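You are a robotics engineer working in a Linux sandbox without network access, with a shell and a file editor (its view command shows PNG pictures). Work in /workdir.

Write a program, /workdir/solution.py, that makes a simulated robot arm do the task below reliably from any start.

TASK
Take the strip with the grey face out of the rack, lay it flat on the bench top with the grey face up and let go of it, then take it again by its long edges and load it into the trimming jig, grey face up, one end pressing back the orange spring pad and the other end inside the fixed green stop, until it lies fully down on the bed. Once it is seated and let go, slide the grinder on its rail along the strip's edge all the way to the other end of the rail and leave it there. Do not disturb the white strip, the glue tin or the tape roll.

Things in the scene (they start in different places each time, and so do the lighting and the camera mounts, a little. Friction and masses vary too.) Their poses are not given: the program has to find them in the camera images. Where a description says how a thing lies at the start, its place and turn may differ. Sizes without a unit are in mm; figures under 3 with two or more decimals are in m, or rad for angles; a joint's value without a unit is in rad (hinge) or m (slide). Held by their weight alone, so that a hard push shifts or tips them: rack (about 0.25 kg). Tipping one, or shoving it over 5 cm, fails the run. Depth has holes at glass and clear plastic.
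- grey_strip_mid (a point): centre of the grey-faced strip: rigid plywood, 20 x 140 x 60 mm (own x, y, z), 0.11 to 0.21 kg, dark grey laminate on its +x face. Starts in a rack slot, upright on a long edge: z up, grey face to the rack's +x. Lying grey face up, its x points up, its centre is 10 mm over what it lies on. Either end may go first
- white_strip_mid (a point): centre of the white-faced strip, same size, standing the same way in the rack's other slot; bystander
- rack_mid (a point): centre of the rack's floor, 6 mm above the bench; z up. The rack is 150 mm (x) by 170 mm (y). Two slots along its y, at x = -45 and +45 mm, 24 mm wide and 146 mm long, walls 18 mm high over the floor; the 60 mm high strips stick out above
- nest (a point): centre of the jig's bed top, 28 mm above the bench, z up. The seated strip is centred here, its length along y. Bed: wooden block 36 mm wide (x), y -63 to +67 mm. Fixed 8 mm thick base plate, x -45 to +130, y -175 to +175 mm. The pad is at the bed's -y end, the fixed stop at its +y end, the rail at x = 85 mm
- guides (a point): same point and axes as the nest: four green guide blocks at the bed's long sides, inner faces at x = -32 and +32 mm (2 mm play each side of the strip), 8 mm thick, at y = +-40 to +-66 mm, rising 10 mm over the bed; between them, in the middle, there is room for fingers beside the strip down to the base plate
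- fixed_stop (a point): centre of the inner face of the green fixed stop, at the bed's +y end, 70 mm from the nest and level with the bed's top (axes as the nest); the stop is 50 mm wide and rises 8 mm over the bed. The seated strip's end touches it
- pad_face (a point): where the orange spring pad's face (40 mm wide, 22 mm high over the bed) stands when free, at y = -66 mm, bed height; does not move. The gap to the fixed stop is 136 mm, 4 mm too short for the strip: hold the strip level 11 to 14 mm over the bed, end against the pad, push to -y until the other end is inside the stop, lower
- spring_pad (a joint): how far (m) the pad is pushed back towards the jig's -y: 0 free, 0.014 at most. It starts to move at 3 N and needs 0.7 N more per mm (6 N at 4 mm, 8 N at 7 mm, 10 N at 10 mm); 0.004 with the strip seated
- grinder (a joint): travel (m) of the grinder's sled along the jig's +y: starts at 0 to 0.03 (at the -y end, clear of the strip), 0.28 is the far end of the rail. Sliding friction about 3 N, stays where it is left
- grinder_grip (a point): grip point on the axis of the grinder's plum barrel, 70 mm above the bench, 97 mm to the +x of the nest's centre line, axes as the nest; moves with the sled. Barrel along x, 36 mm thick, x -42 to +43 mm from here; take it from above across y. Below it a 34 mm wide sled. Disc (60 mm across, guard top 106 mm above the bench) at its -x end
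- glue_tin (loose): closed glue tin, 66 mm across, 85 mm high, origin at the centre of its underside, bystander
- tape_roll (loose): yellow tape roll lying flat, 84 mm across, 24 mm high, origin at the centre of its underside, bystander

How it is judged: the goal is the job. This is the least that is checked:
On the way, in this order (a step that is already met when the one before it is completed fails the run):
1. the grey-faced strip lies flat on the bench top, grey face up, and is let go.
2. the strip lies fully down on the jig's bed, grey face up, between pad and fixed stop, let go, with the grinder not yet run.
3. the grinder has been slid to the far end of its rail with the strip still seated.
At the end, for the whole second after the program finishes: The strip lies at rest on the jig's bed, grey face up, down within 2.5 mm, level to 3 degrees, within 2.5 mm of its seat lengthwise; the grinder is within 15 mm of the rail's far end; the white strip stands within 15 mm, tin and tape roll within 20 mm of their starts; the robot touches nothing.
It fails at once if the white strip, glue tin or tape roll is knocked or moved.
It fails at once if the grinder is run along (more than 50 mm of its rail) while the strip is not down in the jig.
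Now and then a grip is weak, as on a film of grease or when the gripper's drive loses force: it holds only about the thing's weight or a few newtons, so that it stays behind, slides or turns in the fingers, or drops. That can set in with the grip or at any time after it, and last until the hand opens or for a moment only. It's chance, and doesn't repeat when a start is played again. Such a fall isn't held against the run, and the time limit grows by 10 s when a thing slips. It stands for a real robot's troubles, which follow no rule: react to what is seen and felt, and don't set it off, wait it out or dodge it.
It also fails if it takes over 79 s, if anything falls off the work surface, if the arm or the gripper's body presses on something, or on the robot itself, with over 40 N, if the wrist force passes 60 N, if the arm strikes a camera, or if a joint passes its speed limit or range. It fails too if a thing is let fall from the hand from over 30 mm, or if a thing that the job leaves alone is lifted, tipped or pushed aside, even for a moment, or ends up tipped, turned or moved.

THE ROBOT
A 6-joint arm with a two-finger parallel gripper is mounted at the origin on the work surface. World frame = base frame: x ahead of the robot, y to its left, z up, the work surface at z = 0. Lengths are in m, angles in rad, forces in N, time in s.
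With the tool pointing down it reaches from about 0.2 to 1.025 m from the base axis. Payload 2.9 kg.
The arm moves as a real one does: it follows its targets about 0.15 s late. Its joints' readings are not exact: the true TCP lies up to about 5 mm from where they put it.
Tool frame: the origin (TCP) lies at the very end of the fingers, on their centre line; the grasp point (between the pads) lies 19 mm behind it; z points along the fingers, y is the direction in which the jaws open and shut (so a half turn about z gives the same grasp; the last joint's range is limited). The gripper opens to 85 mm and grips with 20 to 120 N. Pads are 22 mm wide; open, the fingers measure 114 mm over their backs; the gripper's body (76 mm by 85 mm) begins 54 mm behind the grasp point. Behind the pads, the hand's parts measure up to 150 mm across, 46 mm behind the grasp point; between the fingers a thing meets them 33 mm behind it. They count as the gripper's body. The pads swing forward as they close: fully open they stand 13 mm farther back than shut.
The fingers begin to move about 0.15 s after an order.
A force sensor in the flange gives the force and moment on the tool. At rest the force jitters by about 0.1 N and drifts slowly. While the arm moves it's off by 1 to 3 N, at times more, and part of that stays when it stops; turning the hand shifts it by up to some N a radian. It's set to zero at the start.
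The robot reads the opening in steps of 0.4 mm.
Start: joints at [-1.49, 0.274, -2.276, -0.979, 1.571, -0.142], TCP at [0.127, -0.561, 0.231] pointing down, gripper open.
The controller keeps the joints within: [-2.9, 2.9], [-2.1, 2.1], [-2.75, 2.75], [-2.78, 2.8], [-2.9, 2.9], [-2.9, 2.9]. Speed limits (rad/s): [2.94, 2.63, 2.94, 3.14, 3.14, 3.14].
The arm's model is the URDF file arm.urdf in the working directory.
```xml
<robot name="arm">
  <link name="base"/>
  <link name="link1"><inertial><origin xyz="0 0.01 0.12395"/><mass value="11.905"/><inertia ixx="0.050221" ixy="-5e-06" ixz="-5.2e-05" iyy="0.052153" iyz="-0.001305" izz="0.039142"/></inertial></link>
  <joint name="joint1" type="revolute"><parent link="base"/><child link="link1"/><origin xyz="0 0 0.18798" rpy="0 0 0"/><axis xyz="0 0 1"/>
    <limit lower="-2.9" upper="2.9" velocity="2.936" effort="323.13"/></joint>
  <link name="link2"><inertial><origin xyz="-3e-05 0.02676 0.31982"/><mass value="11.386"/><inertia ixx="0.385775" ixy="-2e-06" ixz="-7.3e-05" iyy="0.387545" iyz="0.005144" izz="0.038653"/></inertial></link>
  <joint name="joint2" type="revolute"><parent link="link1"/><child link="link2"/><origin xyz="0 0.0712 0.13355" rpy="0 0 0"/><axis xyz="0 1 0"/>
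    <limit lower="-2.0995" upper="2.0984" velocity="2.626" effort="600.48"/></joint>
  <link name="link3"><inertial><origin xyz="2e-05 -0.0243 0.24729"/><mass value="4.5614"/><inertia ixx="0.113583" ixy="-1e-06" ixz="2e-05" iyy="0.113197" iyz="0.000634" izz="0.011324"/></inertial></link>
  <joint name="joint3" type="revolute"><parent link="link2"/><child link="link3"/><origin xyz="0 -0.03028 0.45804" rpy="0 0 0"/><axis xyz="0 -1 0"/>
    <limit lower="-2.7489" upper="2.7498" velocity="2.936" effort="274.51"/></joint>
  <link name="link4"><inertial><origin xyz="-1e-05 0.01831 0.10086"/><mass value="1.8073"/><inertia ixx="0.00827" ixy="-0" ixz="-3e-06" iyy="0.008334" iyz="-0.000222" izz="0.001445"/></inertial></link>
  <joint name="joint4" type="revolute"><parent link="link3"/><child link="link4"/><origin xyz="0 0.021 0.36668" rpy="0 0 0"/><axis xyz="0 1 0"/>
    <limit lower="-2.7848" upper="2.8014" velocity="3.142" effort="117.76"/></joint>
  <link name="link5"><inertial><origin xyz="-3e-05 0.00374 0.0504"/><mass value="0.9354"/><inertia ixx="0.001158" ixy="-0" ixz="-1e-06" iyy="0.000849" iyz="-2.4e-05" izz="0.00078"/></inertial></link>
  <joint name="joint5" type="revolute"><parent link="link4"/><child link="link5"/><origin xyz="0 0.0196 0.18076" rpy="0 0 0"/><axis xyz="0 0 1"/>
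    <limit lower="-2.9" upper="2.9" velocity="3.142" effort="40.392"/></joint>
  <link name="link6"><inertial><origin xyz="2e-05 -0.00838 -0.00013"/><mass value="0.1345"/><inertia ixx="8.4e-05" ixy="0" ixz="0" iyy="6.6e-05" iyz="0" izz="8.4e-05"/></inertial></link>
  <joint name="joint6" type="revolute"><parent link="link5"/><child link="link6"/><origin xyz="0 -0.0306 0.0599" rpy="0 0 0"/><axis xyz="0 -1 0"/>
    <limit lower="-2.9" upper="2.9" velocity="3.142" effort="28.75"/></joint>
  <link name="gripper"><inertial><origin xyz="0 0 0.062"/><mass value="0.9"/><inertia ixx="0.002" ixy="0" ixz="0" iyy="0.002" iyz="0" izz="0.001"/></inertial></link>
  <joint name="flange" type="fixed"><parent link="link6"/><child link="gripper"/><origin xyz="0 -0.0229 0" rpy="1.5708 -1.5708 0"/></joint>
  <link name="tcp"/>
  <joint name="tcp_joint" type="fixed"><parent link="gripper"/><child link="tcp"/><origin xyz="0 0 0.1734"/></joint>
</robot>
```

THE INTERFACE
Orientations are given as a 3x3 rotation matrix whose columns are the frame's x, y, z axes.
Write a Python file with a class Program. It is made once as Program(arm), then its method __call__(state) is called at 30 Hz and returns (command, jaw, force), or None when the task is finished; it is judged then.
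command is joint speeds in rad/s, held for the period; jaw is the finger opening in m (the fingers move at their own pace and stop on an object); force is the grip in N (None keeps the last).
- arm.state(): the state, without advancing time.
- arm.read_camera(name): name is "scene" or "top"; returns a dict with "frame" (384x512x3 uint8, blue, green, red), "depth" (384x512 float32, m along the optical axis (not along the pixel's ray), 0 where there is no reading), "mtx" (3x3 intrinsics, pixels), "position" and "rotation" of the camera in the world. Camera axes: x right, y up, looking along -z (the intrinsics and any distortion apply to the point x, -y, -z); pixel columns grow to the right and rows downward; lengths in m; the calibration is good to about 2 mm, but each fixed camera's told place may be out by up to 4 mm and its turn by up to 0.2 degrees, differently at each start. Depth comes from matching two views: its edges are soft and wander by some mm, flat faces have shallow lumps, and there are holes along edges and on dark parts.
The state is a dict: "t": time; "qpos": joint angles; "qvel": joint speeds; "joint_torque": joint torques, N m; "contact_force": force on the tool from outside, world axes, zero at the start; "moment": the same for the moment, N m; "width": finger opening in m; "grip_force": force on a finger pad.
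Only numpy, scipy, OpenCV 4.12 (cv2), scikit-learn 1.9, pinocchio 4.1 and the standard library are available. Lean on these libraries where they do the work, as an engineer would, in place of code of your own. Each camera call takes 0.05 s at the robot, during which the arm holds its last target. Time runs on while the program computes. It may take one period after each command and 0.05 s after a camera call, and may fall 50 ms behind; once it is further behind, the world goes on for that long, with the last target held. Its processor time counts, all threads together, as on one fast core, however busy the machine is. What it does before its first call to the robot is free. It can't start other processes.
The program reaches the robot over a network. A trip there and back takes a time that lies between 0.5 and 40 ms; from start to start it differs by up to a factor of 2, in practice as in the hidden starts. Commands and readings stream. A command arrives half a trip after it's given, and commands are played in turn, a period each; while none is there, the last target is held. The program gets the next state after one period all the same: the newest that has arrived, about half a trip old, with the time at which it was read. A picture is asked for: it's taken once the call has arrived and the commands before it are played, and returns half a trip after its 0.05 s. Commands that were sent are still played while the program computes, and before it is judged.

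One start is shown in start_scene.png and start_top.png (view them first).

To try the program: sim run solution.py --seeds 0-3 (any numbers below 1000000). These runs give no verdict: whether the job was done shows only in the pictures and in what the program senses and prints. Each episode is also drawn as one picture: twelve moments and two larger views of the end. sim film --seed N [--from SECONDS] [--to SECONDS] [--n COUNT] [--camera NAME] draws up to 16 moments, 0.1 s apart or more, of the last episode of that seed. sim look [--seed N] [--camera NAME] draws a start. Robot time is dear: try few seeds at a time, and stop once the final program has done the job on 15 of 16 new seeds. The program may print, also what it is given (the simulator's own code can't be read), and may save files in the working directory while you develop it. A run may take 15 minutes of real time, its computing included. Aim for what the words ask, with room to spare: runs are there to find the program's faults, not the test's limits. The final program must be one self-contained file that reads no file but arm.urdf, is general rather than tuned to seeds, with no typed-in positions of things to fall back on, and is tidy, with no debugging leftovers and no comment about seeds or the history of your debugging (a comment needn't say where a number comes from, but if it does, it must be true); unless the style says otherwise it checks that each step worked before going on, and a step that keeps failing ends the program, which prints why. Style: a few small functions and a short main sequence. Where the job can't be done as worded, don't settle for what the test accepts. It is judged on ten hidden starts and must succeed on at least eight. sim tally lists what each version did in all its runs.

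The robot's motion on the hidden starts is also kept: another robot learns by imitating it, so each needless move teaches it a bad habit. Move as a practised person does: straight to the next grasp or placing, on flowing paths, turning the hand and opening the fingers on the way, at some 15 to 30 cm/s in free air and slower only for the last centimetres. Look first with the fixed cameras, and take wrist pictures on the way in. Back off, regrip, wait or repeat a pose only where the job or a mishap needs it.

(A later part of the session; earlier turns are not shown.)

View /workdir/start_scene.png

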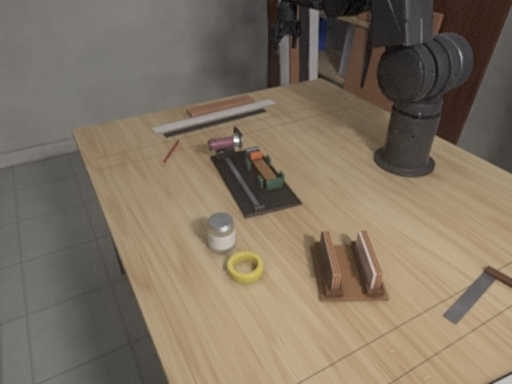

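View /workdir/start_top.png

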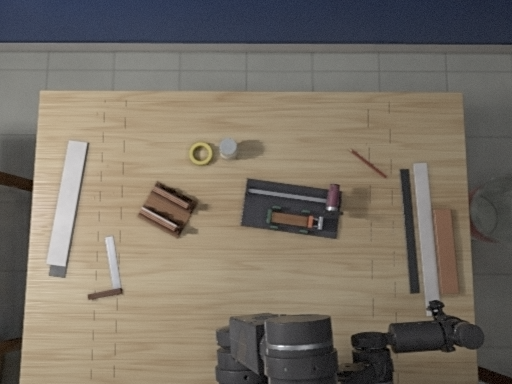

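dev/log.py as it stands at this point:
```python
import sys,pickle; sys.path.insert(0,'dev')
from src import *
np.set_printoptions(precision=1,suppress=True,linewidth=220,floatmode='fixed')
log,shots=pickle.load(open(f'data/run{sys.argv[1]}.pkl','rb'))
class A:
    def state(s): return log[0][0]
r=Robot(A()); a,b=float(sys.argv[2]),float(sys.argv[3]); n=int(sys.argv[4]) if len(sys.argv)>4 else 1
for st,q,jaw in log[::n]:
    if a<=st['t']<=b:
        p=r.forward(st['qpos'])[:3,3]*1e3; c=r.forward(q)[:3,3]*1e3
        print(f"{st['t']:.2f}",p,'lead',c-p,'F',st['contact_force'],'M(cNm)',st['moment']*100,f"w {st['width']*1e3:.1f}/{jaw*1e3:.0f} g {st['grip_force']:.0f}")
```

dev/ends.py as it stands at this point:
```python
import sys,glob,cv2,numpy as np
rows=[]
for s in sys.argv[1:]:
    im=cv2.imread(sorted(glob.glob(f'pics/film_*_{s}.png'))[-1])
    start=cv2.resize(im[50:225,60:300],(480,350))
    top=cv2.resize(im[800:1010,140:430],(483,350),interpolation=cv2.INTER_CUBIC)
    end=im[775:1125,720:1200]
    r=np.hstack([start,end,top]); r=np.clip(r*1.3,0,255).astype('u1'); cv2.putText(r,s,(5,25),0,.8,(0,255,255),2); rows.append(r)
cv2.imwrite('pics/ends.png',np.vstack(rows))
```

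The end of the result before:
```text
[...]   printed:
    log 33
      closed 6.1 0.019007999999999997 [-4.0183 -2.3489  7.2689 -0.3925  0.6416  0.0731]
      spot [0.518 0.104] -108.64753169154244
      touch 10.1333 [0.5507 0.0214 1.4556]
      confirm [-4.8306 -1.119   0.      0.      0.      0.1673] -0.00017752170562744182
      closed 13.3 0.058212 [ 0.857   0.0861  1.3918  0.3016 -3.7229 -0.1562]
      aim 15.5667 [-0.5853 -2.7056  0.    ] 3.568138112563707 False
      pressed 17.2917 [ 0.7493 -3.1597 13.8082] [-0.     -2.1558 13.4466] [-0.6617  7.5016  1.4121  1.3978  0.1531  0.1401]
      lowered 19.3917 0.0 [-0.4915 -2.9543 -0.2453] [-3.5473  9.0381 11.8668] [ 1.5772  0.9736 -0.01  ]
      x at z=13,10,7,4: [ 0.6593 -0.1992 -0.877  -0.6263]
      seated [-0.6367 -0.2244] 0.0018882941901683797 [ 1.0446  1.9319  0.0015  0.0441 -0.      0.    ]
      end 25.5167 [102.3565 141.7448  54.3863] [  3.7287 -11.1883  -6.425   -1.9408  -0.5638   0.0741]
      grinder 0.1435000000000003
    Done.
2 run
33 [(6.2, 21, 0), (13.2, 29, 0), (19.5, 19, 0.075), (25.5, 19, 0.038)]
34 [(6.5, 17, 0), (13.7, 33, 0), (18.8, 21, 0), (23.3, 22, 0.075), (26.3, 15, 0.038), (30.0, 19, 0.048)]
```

```bash
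cd /workdir && python dev/log.py 34 13.3 14.3; python dev/log.py 33 13.0 13.6; python - <<'E'
import pickle,numpy as np
from scipy import ndimage
np.set_printoptions(precision=0,suppress=True)
for k in range(14,35):
    log,_=pickle.load(open(f'data/run{k}.pkl','rb'))
    F=np.array([l[0]['contact_force'] for l in log]); j=np.array([l[2] for l in log]); w=np.array([l[0]['width'] for l in log])
    lab,n=ndimage.label(j==0); o=[]
    for a in range(1,n+1):
        i=np.nonzero(lab==a)[0][0]; d=F[i:i+28]-F[i]; o.append((round(w[i+16]*1e3),d[np.linalg.norm(d,axis=1).argmax()]))
    print(k,*o)
E
```

```text
13.31 [451.5  98.1   5.1] lead [ 0.6 -0.6 -3.1] F [ 1.0 -4.1  0.2] M(cNm) [-5.4 -0.6  2.7] w 85.1/0 g 0
13.34 [451.7  98.1   4.2] lead [ 0.4 -0.6 -2.2] F [ 0.7 -4.0  0.7] M(cNm) [-4.4 -0.7  3.7] w 85.1/0 g 0
13.38 [451.9  98.1   3.6] lead [ 0.2 -0.6 -1.6] F [ 1.2 -3.4 -0.0] M(cNm) [-1.7 -1.6  2.3] w 85.1/0 g 0
13.41 [452.1  98.0   3.2] lead [ 0.1 -0.5 -1.2] F [ 1.0 -3.8 -0.0] M(cNm) [-2.7 -2.2  1.7] w 85.1/0 g 0
13.44 [452.2  97.9   3.1] lead [-0.1 -0.4 -1.1] F [ 1.3 -3.5  0.7] M(cNm) [-2.4  0.1  2.0] w 85.1/0 g 0
13.47 [452.3  97.8   3.1] lead [-0.2 -0.4 -1.1] F [ 1.5 -3.8 -0.0] M(cNm) [-2.6 -0.8  1.6] w 84.3/0 g 0
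13.51 [452.5  97.8   3.2] lead [-0.3 -0.3 -1.2] F [ 0.9 -3.3  0.1] M(cNm) [-2.0  1.6  2.6] w 80.4/0 g 0
13.54 [452.6  97.7   3.3] lead [-0.4 -0.2 -1.3] F [ 1.1 -3.4 -0.1] M(cNm) [-4.2 -0.8  1.6] w 76.0/0 g 0
13.57 [452.7  97.7   3.3] lead [-0.5 -0.2 -1.3] F [ 1.1 -3.7  0.1] M(cNm) [-3.6 -0.0  1.2] w 71.7/0 g 0
13.61 [452.8  97.6   3.3] lead [-0.6 -0.2 -1.3] F [ 0.8 -3.6  0.5] M(cNm) [-4.2 -0.3  3.2] w 66.9/0 g 0
13.64 [452.9  97.6   3.3] lead [-0.7 -0.1 -1.3] F [ 1.3 -3.5  0.2] M(cNm) [-5.1 -0.2  3.1] w 62.2/0 g 0
13.68 [453.1  97.6   3.7] lead [-1.0 -0.1 -1.7] F [-11.9  -4.4  30.8] M(cNm) [-22.9 220.0   2.7] w 58.6/0 g 57
13.71 [453.4  97.6   3.9] lead [-1.3 -0.1 -1.9] F [-1.2 -4.0  8.2] M(cNm) [-17.5  39.2   0.2] w 58.2/0 g 64
13.74 [453.4  97.6   3.9] lead [-1.3 -0.1 -1.8] F [-0.3 -4.0 15.7] M(cNm) [-14.2  19.5   2.6] w 58.2/0 g 65
13.78 [453.4  97.6   3.9] lead [-1.3 -0.1 -1.7] F [ 0.9 -4.0 20.1] M(cNm) [-14.1   6.3   2.1] w 58.2/0 g 66
13.81 [453.4  97.6   3.9] lead [-1.3 -0.1 -1.3] F [-0.7 -3.5 15.5] M(cNm) [-17.1  34.4   1.1] w 58.2/0 g 65
13.84 [453.4  97.6   3.9] lead [-1.3 -0.1 -0.6] F [-0.9 -4.2 15.8] M(cNm) [-16.8  33.7   0.1] w 58.2/0 g 65
13.88 [453.4  97.6   3.9] lead [-1.3 -0.1  0.5] F [-0.7 -3.8 15.6] M(cNm) [-16.7  33.3   1.8] w 58.2/0 g 65
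13.91 [453.4  97.6   3.9] lead [-1.3 -0.1  2.3] F [-0.7 -4.3 15.7] M(cNm) [-17.7  32.1   1.7] w 58.2/0 g 65
13.94 [453.4  97.6   3.9] lead [-1.3 -0.1  4.8] F [-1.0 -3.8 15.8] M(cNm) [-16.7  33.8   2.5] w 58.2/0 g 65
13.97 [453.4  97.6   3.9] lead [-1.3 -0.1  8.1] F [-0.7 -3.9 15.7] M(cNm) [-17.3  33.4  -1.0] w 58.2/0 g 65
14.01 [453.4  97.6   3.9] lead [-1.3 -0.1 12.3] F [-0.7 -3.8 15.5] M(cNm) [-16.4  32.3   1.5] w 58.2/0 g 65
14.04 [453.4  97.6   3.9] lead [-1.3 -0.1 17.5] F [ 3.4 -2.8  5.0] M(cNm) [-10.5 -41.8   2.2] w 58.2/0 g 64
14.07 [453.2  97.6   4.0] lead [-1.0 -0.1 23.5] F [ 0.7 -3.1 -3.1] M(cNm) [-3.3  3.6  1.8] w 58.2/0 g 64
14.11 [453.0  97.6   4.6] lead [-0.8 -0.2 29.8] F [ 0.3 -3.9 -3.9] M(cNm) [-4.6  0.7  2.0] w 58.2/0 g 64
14.14 [453.0  97.6   6.3] lead [-0.7 -0.6 35.5] F [ 0.4 -3.7 -4.1] M(cNm) [-5.0  0.4  2.3] w 58.2/0 g 64
14.18 [453.1  97.6   9.4] lead [-0.4 -1.4 39.9] F [ 0.9 -3.8 -3.7] M(cNm) [-5.3 -1.6  2.2] w 58.2/0 g 64
14.21 [453.1  97.6  13.6] lead [ 0.3 -3.0 42.8] F [ 1.2 -3.9 -3.5] M(cNm) [-3.0 -2.1  3.1] w 58.2/0 g 64
14.24 [453.0  97.6  18.8] lead [ 1.5 -5.5 43.9] F [ 1.0 -4.3 -3.7] M(cNm) [-2.3  0.1  2.2] w 58.2/0 g 64
14.28 [453.0  97.4  24.8] lead [ 3.1 -9.0 43.1] F [ 0.3 -3.6 -3.5] M(cNm) [-4.0 -1.0  2.6] w 58.2/0 g 64
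13.00 [513.1 103.1   2.6] lead [ 0.0 -0.2 -0.6] F [-2.0 -1.8  0.0] M(cNm) [-1.7  3.9 -0.5] w 85.1/0 g 0
13.03 [513.2 103.0   2.7] lead [-0.1 -0.2 -0.7] F [-2.0 -1.4  0.1] M(cNm) [-3.1  2.9  0.4] w 84.3/0 g 0
13.07 [513.3 103.0   2.7] lead [-0.1 -0.1 -0.7] F [-2.0 -1.5  0.1] M(cNm) [-1.0  2.7 -0.0] w 80.4/0 g 0
13.10 [513.3 103.0   2.8] lead [-0.2 -0.1 -0.8] F [-1.8 -1.2  0.4] M(cNm) [-1.9  4.4 -1.8] w 76.0/0 g 0
13.13 [513.4 103.0   2.8] lead [-0.2 -0.1 -0.8] F [-1.7 -1.3  0.1] M(cNm) [-2.6  2.4 -0.8] w 71.7/0 g 0
13.17 [513.4 102.9   2.8] lead [-0.2 -0.1 -0.8] F [-1.7 -1.2 -0.1] M(cNm) [-1.9  2.6 -0.5] w 66.9/0 g 0
13.20 [513.4 102.9   2.8] lead [-0.2 -0.0 -0.8] F [-1.7 -1.1 -0.4] M(cNm) [-1.4  2.1 -0.2] w 62.2/0 g 0
13.23 [513.7 103.0   3.2] lead [-0.6 -0.1 -1.2] F [-10.2  -2.8  27.0] M(cNm) [-39.3 161.2  -1.0] w 58.6/0 g 58
13.27 [514.0 103.0   3.4] lead [-0.8 -0.1 -1.4] F [-2.7 -1.3  4.7] M(cNm) [-19.7  31.2  -3.1] w 58.2/0 g 64
13.30 [514.0 103.0   3.4] lead [-0.9 -0.1 -1.4] F [-3.9 -1.2  3.0] M(cNm) [-16.4  36.5  -1.3] w 58.2/0 g 64
13.33 [514.2 103.0   3.4] lead [-1.0 -0.1 -1.2] F [-2.5 -1.2 -0.1] M(cNm) [-5.4 18.5 -2.0] w 58.2/0 g 64
13.37 [514.3 103.0   3.4] lead [-1.1 -0.1 -0.9] F [-2.4 -0.9 -1.0] M(cNm) [-3.9 11.7  1.0] w 58.2/0 g 64
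13.40 [514.4 103.0   3.5] lead [-1.2 -0.1 -0.2] F [-1.9 -0.8 -1.3] M(cNm) [-1.6  9.0 -3.1] w 58.2/0 g 64
13.43 [514.5 103.0   3.5] lead [-1.3 -0.1  0.9] F [-1.9 -0.8 -1.2] M(cNm) [-1.8  8.5 -0.4] w 58.2/0 g 64
13.47 [514.5 103.0   3.5] lead [-1.3 -0.1  2.7] F [-2.1 -0.9 -1.2] M(cNm) [-1.9  8.5 -0.1] w 58.2/0 g 64
13.50 [514.5 103.0   3.5] lead [-1.3 -0.1  5.1] F [-2.0 -1.2 -1.1] M(cNm) [-2.7  8.2 -1.5] w 58.2/0 g 64
13.53 [514.5 103.0   3.5] lead [-1.3 -0.1  8.4] F [-2.1 -0.9 -1.3] M(cNm) [-0.9  7.4 -0.8] w 58.2/0 g 64
13.57 [514.4 103.0   3.4] lead [-1.2 -0.1 12.7] F [-1.3 -0.9  1.3] M(cNm) [-6.8 -3.0 -0.6] w 58.2/0 g 64
13.60 [514.3 103.0   3.4] lead [-1.1 -0.1 18.0] F [ 2.4 -0.9 13.1] M(cNm) [ -2.8 -77.8  -0.2] w 58.2/0 g 66
14 (19, array([1., 2., 9.])) (58, array([-12.,  -7.,  36.])) (59, array([ 3., -1., 31.])) (59, array([-9.,  8., 29.]))
15 (19, array([1., 2., 9.])) (58, array([-12.,  -8.,  37.]))
16 (19, array([-8., -1.,  9.])) (58, array([-12.,  -1.,  28.]))
17 (19, array([-6.,  2.,  4.])) (58, array([-4.,  7.,  6.])) (58, array([4., 1., 7.])) (58, array([4., 1., 8.]))
18 (19, array([-1., -2.,  9.])) (58, array([-10.,  -3.,  28.]))
19 (19, array([3., 1., 6.])) (58, array([4., 1., 9.]))
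20 (19, array([-3.,  3.,  3.])) (58, array([-13.,  -8.,  38.]))
21 (19, array([-6., -6., 16.])) (58, array([-17.,  -1.,  35.]))
22 (19, array([-2., -2., 10.])) (58, array([-12.,  -0.,  30.]))
23 (19, array([2., 1., 7.])) (59, array([-13.,  -5.,  31.]))
24 (19, array([ 2.,  2., 11.])) (58, array([-11.,  -7.,  33.])) (59, array([ 1., -0., 35.])) (58, array([-3.,  2., 14.]))
25 (19, array([ 2.,  2., 10.])) (58, array([-12.,  -5.,  31.]))
26 (19, array([-2., -2., 15.])) (58, array([ 4.,  1., 10.]))
27 (19, array([-6., -1.,  5.])) (58, array([-8., -5., 30.]))
28 (19, array([-6., -3., 18.]))
29 (19, array([-3.,  1.,  7.])) (19, array([ 5.,  3., 15.])) (58, array([-4., -2., 14.]))
30 (19, array([-6., -3., 19.])) (19, array([-6., -0., 19.])) (58, array([-7., -1., 25.]))
31 (19, array([-7., -2., 20.])) (58, array([-11.,  -8.,  30.])) (58, array([-11.,  -5.,  29.])) (59, array([-3.,  3., 26.])) (58, array([-2.,  1., 14.]))
32 (19, array([-6., -5., 18.])) (58, array([-7., -1., 27.]))
33 (19, array([-7., -5., 18.])) (58, array([-8., -1., 27.]))
34 (19, array([-1., -3., 16.])) (58, array([-13.,  -0.,  31.]))
```

```bash
cd /workdir && grep -v '#D$' dev/src.py > solution.py; grep -c 'PROBE\|AIM_FAULT\|#D' solution.py; sim run solution.py --seeds 216-219 | grep -v drawn; python dev/ends.py 216 217 218 219
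```

View /workdir/pics/ends.png

```text
0
seed 216: ran (28.7 s, 0.48 s of it while the program computed)
  peaks (forces smoothed over 0.04 s; joint_speed as a share of its limit): {'wrist_N': 20.58, 'joint_speed': 0.56}
  printed:
    Done.
seed 217: ran (28.47 s, 0.43 s of it while the program computed)
  peaks (forces smoothed over 0.04 s; joint_speed as a share of its limit): {'wrist_N': 24.9, 'joint_speed': 0.58}
  printed:
    Done.
seed 218: ran (31.72 s, 0.37 s of it while the program computed)
  peaks (forces smoothed over 0.04 s; joint_speed as a share of its limit): {'wrist_N': 20.41, 'joint_speed': 0.56}
  printed:
    13.4 s: the strip slipped out of the fingers
    Done.
seed 219: ran (28.48 s, 0.23 s of it while the program computed)
  peaks (forces smoothed over 0.04 s; joint_speed as a share of its limit): {'wrist_N': 20.53, 'joint_speed': 0.66}
  printed:
    Done.
4 run
```

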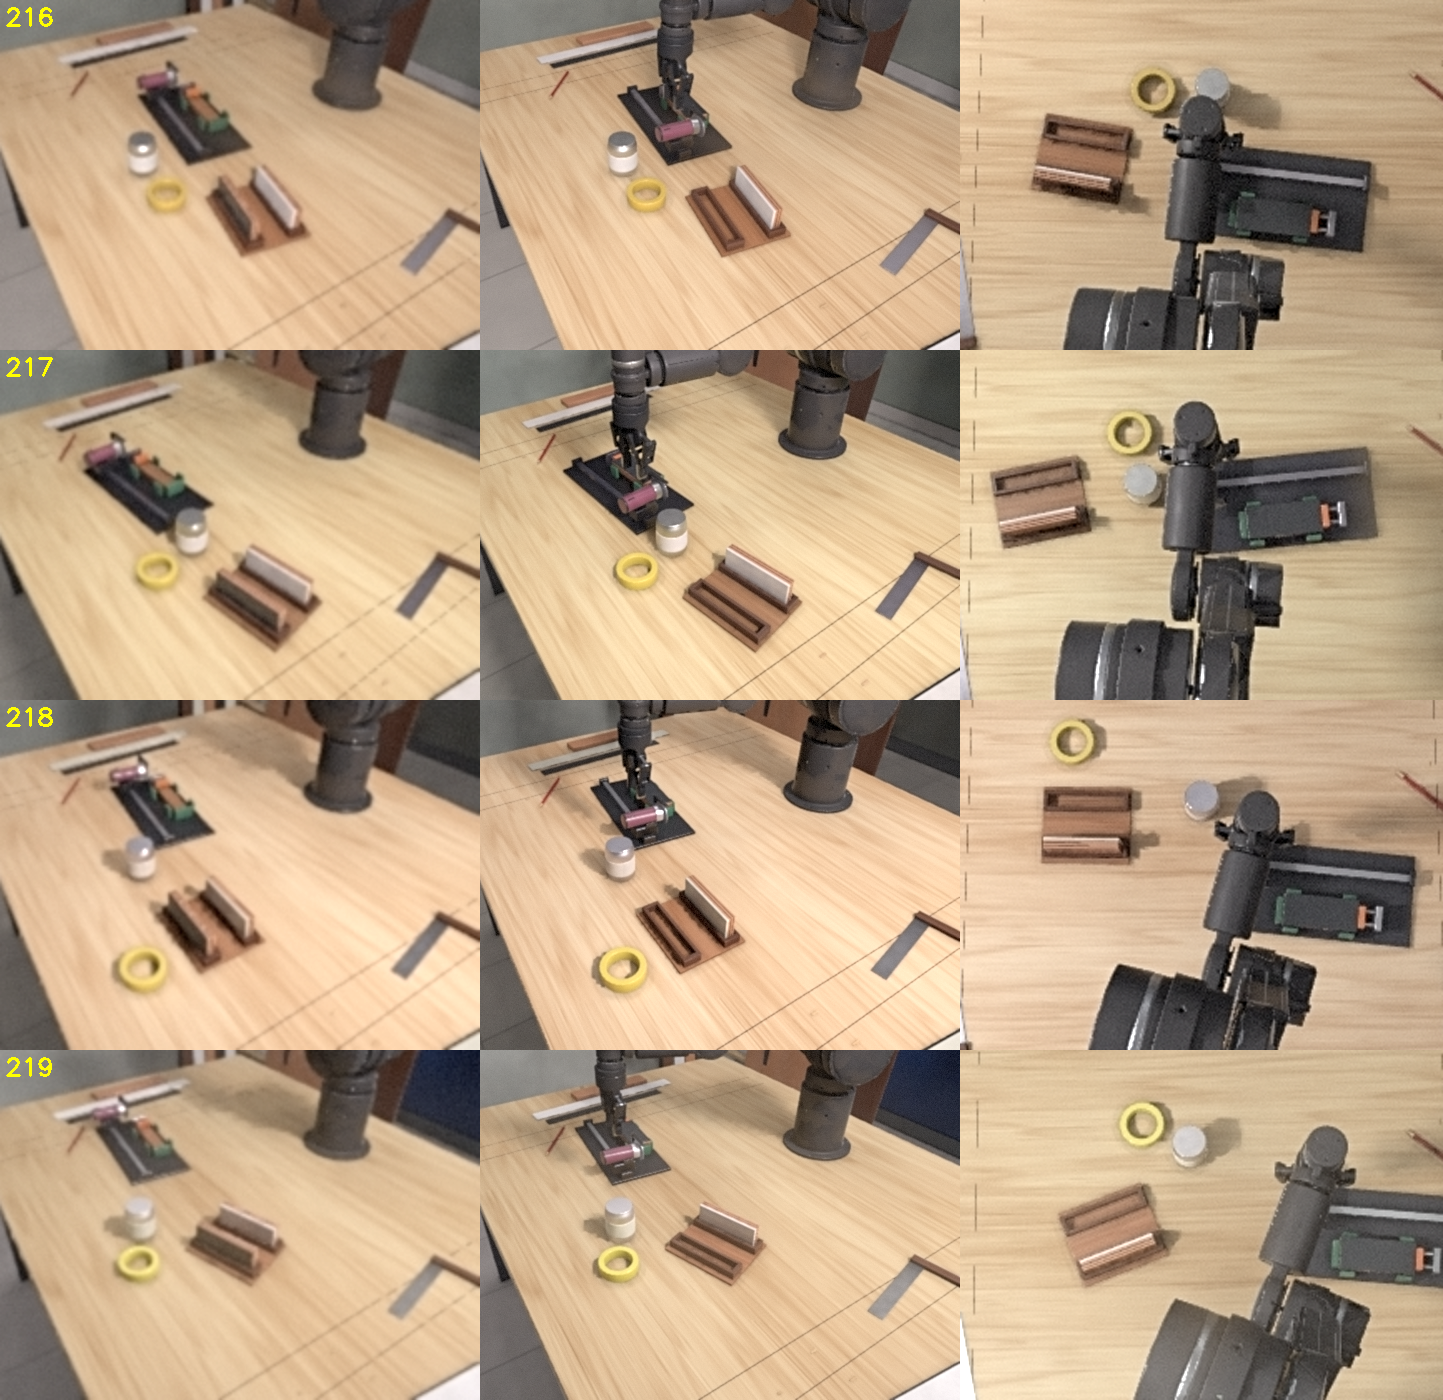

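```bash
cd /workdir && sim run solution.py --seeds 220-223 | grep -v drawn; python dev/ends.py 220 221 222 223
```

View /workdir/pics/ends.png

```text
seed 220: ran (28.13 s, 0.33 s of it while the program computed)
  peaks (forces smoothed over 0.04 s; joint_speed as a share of its limit): {'wrist_N': 19.27, 'joint_speed': 0.64}
  printed:
    Done.
seed 221: ran (29.99 s, 0.54 s of it while the program computed)
  peaks (forces smoothed over 0.04 s; joint_speed as a share of its limit): {'wrist_N': 19.48, 'joint_speed': 0.56}
  printed:
    Done.
seed 222: ran (28.17 s, 0.33 s of it while the program computed)
  peaks (forces smoothed over 0.04 s; joint_speed as a share of its limit): {'wrist_N': 24.07, 'joint_speed': 0.56}
  printed:
    Done.
seed 223: ran (28.62 s, 0.43 s of it while the program computed)
  peaks (forces smoothed over 0.04 s; joint_speed as a share of its limit): {'wrist_N': 21.87, 'joint_speed': 0.58}
  printed:
    Done.
4 run
```

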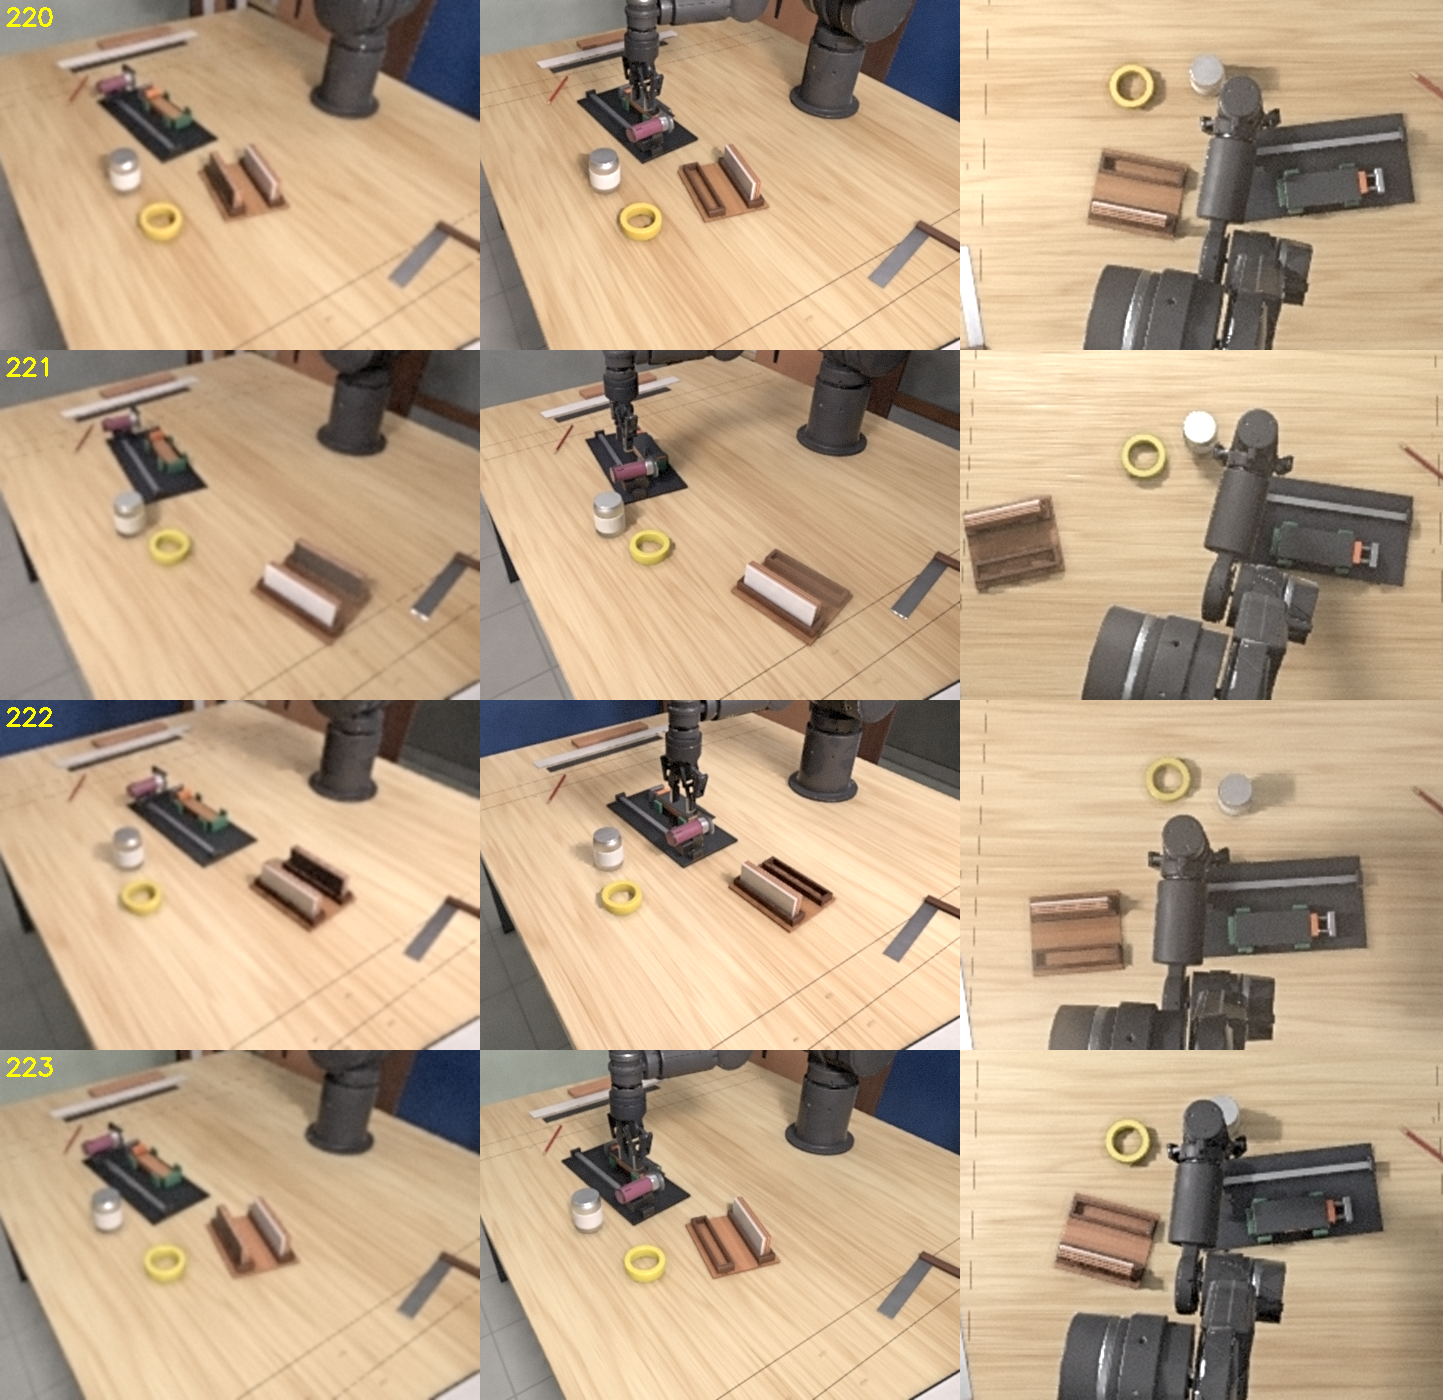

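```bash
cd /workdir && sim run solution.py --seeds 224-227 | grep -v drawn; python dev/ends.py 224 225 226 227
```

View /workdir/pics/ends.png

```text
seed 224: ran (29.34 s, 0.42 s of it while the program computed)
  peaks (forces smoothed over 0.04 s; joint_speed as a share of its limit): {'wrist_N': 18.41, 'joint_speed': 0.56}
  printed:
    Done.
seed 225: ran (28.47 s, 0.35 s of it while the program computed)
  peaks (forces smoothed over 0.04 s; joint_speed as a share of its limit): {'wrist_N': 20.54, 'joint_speed': 0.7}
  printed:
    Done.
seed 226: ran (29.11 s, 0.48 s of it while the program computed)
  peaks (forces smoothed over 0.04 s; joint_speed as a share of its limit): {'wrist_N': 21.29, 'joint_speed': 0.7}
  printed:
    Done.
seed 227: ran (28.92 s, 0.64 s of it while the program computed)
  peaks (forces smoothed over 0.04 s; joint_speed as a share of its limit): {'wrist_N': 19.49, 'joint_speed': 0.56}
  printed:
    Done.
4 run
```

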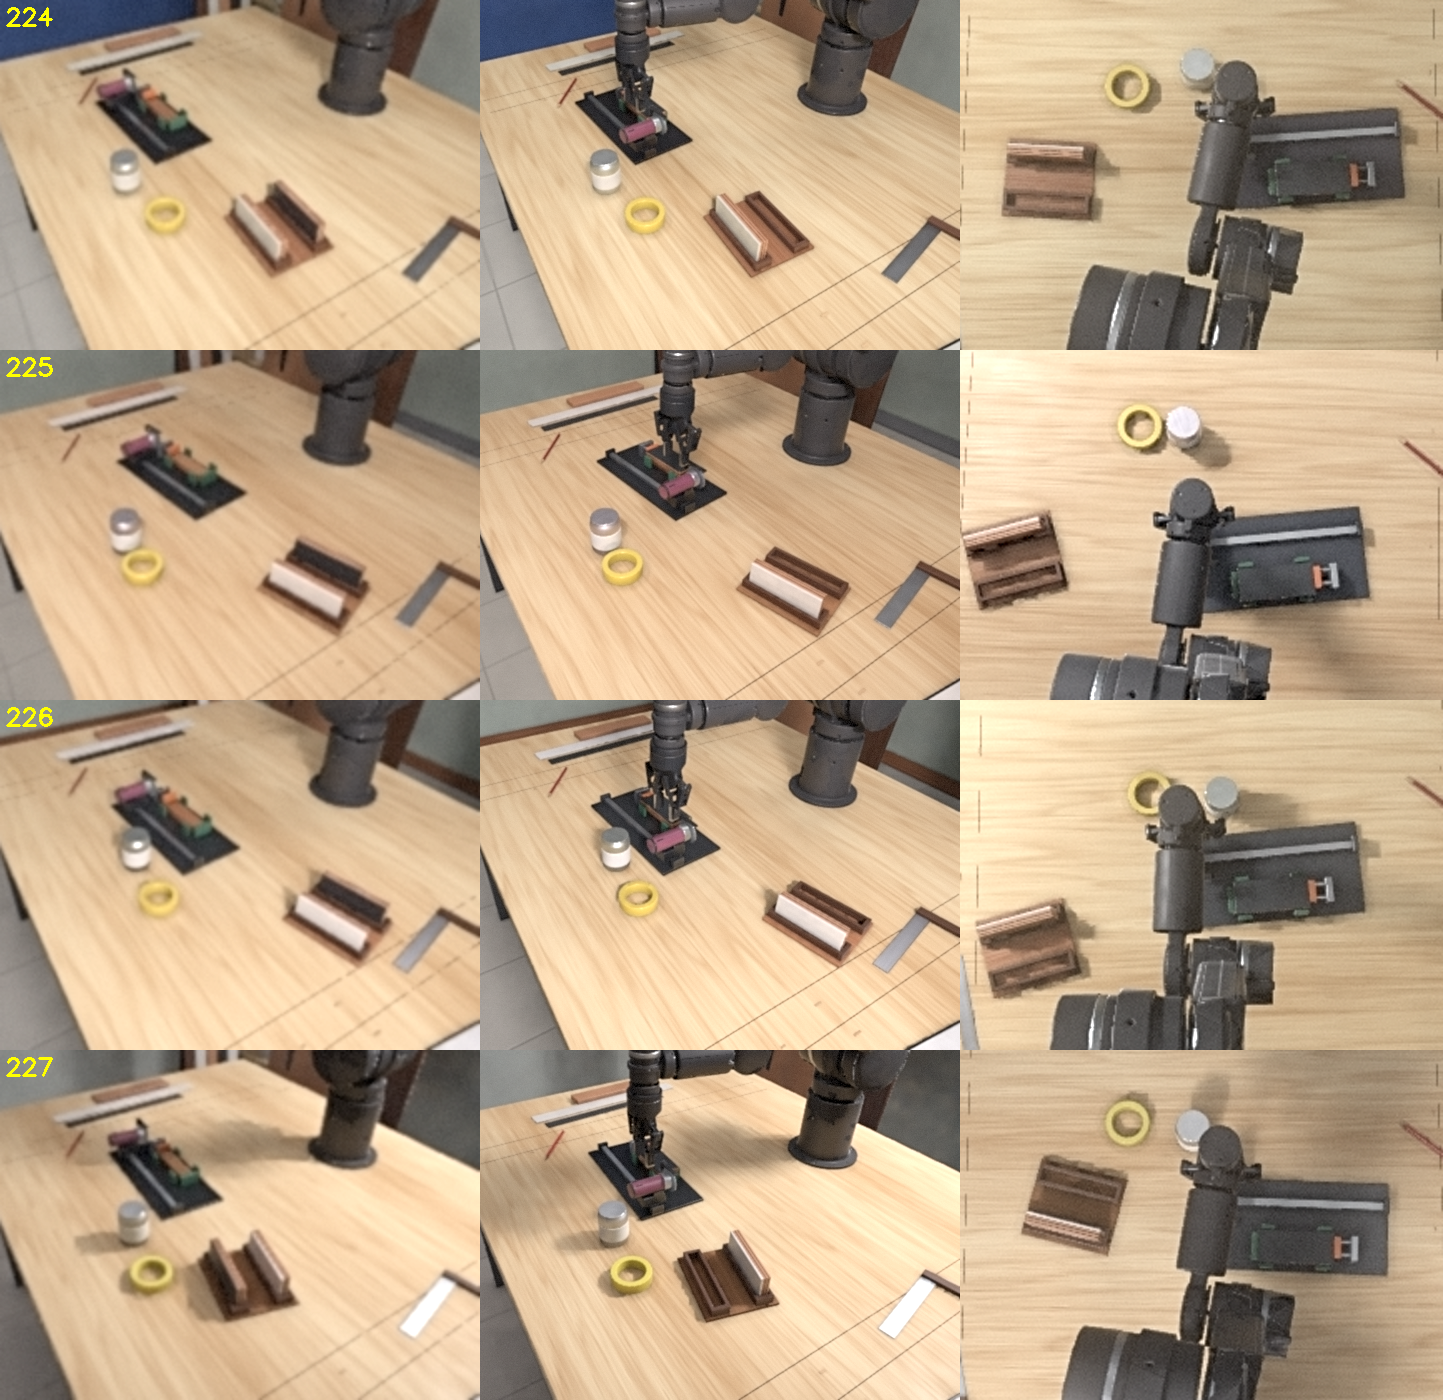

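```bash
cd /workdir && sim run solution.py --seeds 228-231 | grep -v drawn; python dev/ends.py 228 229 230 231; sim tally | tail -3
```

View /workdir/pics/ends.png

```text
seed 228: ran (32.25 s, 0.62 s of it while the program computed)
  peaks (forces smoothed over 0.04 s; joint_speed as a share of its limit): {'wrist_N': 21.83, 'joint_speed': 0.62}
  printed:
    Done.
seed 229: ran (29.26 s, 0.41 s of it while the program computed)
  peaks (forces smoothed over 0.04 s; joint_speed as a share of its limit): {'wrist_N': 29.7, 'joint_speed': 0.64}
  printed:
    Done.
seed 230: ran (28.81 s, 0.42 s of it while the program computed)
  peaks (forces smoothed over 0.04 s; joint_speed as a share of its limit): {'wrist_N': 21.77, 'joint_speed': 0.62}
  printed:
    Done.
seed 231: ran (29.31 s, 0.55 s of it while the program computed)
  peaks (forces smoothed over 0.04 s; joint_speed as a share of its limit): {'wrist_N': 20.01, 'joint_speed': 0.57}
  printed:
    Done.
4 run
version 19, dev/run.py: 1 runs, on seeds 215; peak wrist force 38 N, highest fall 0 mm, largest shift of a thing to be left alone 1 mm
version 20, dev/run.py: 2 runs, on seeds 213,215; peak wrist force 21 N, highest fall 0 mm, largest shift of a thing to be left alone 1 mm
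version 21, solution.py as it stands: 16 runs, on seeds 216-231; peak wrist force 30 N, highest fall 0 mm, largest shift of a thing to be left alone 2 mm
```

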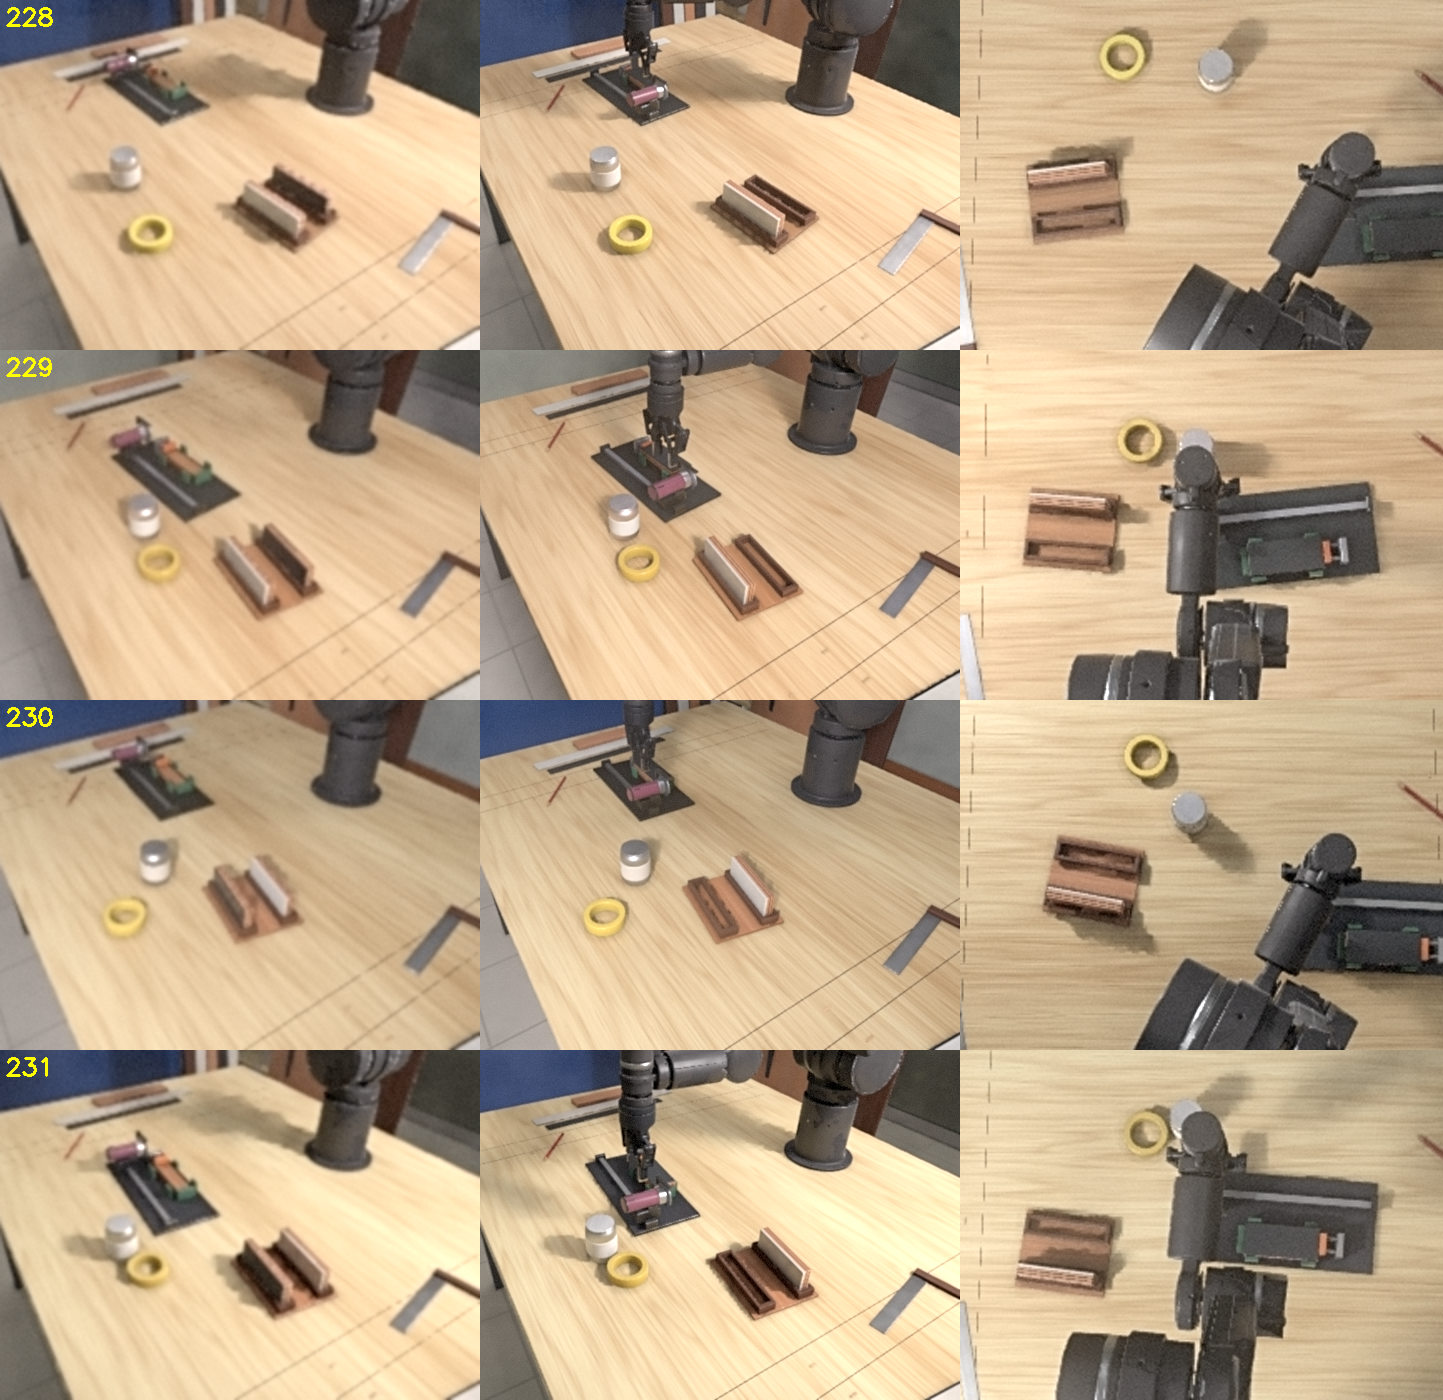

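```bash
cd /workdir && p=$(sim film --seed 228 --from 15 --to 26 --n 16 | sed 's/.*: //'); python - "$p" <<'E'
import sys,cv2,glob,numpy as np
a=cv2.imread(sys.argv[1]); print(a.shape); h,w=a.shape[0]//4,a.shape[1]//4
t=[cv2.resize(a[i*h:i*h+h//2+10,j*w:j*w+w*2//3],(360,220),interpolation=cv2.INTER_CUBIC) for i in range(4) for j in range(4)]
g=np.vstack([np.hstack(t[i:i+4]) for i in range(0,16,4)])
e=cv2.imread(sorted(glob.glob('pics/film_*_228.png'))[-1])
e=np.hstack([cv2.resize(e[850:990,290:490],(720,504),interpolation=cv2.INTER_CUBIC),cv2.resize(e[790:930,770:970],(720,504),interpolation=cv2.INTER_CUBIC)])
cv2.imwrite('pics/228.png',np.clip(np.vstack([g,e])*1.4,0,255).astype('u1'))
E
```

View /workdir/pics/228.png

```text
(900, 1200, 3)
```

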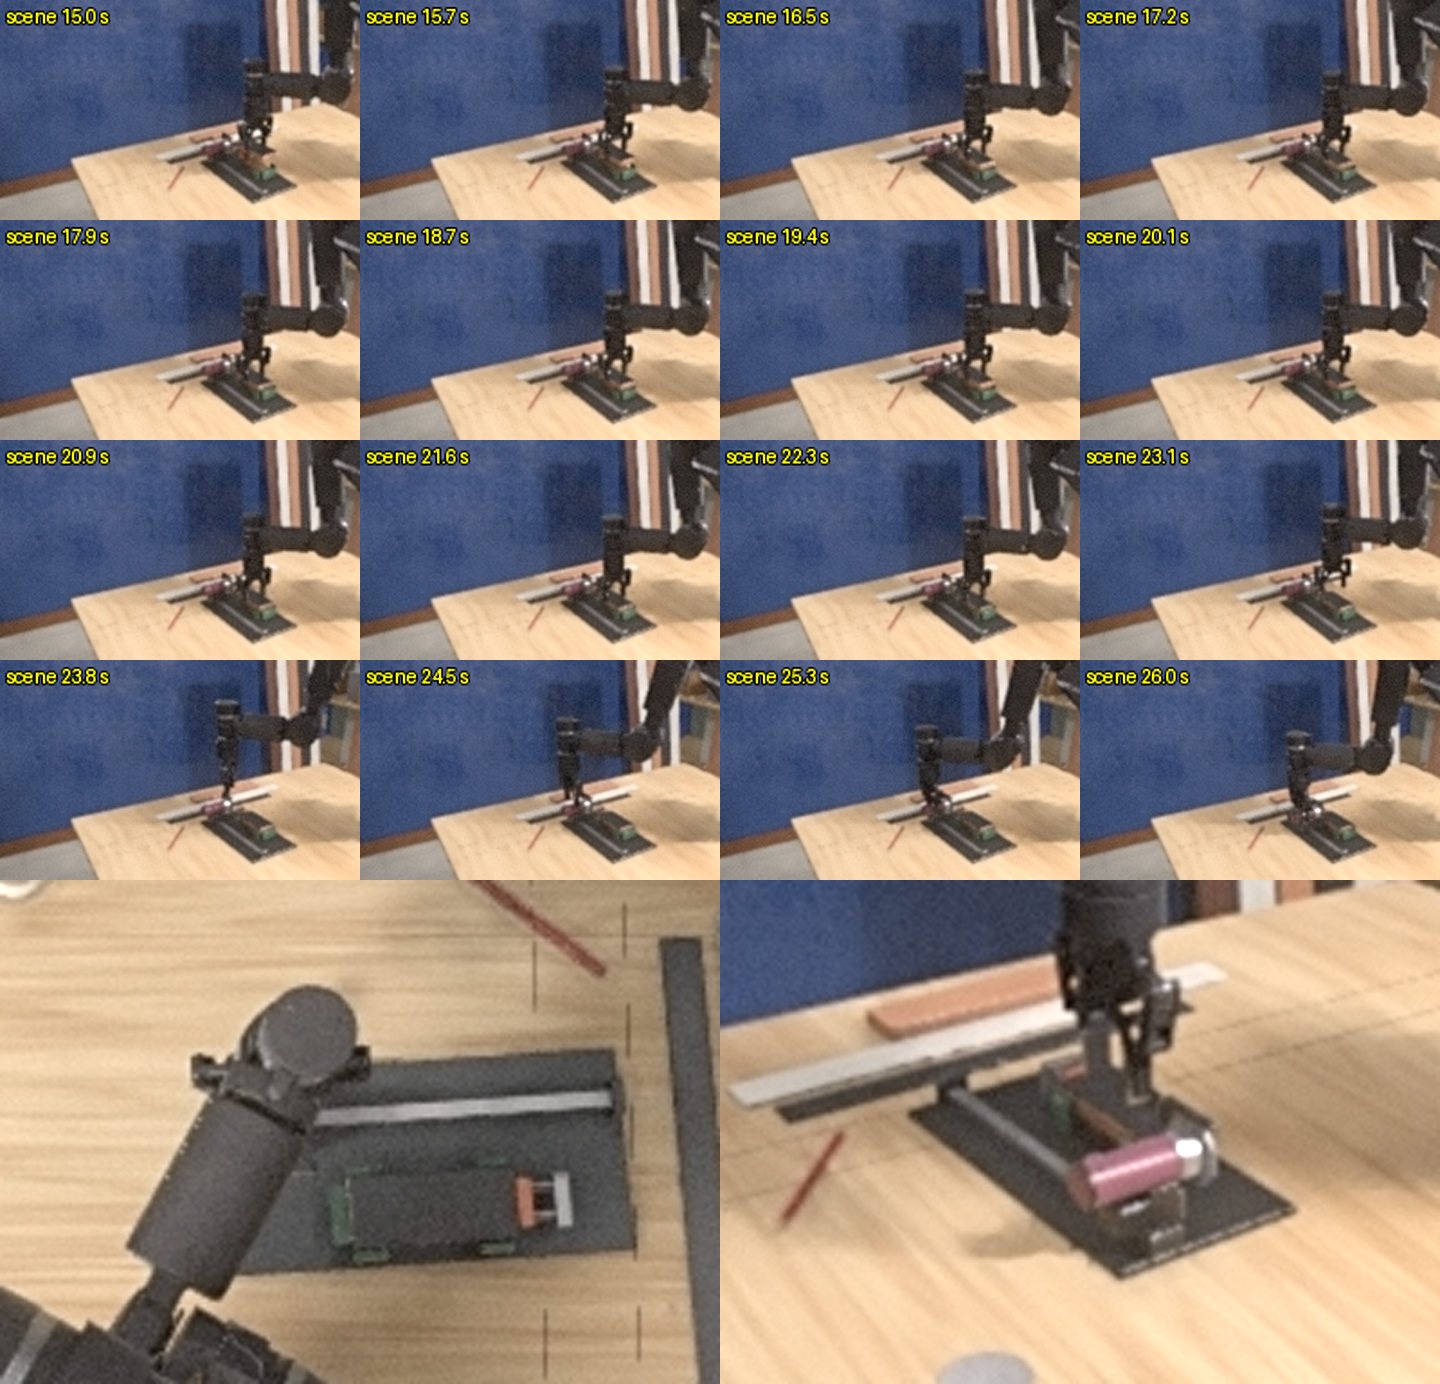

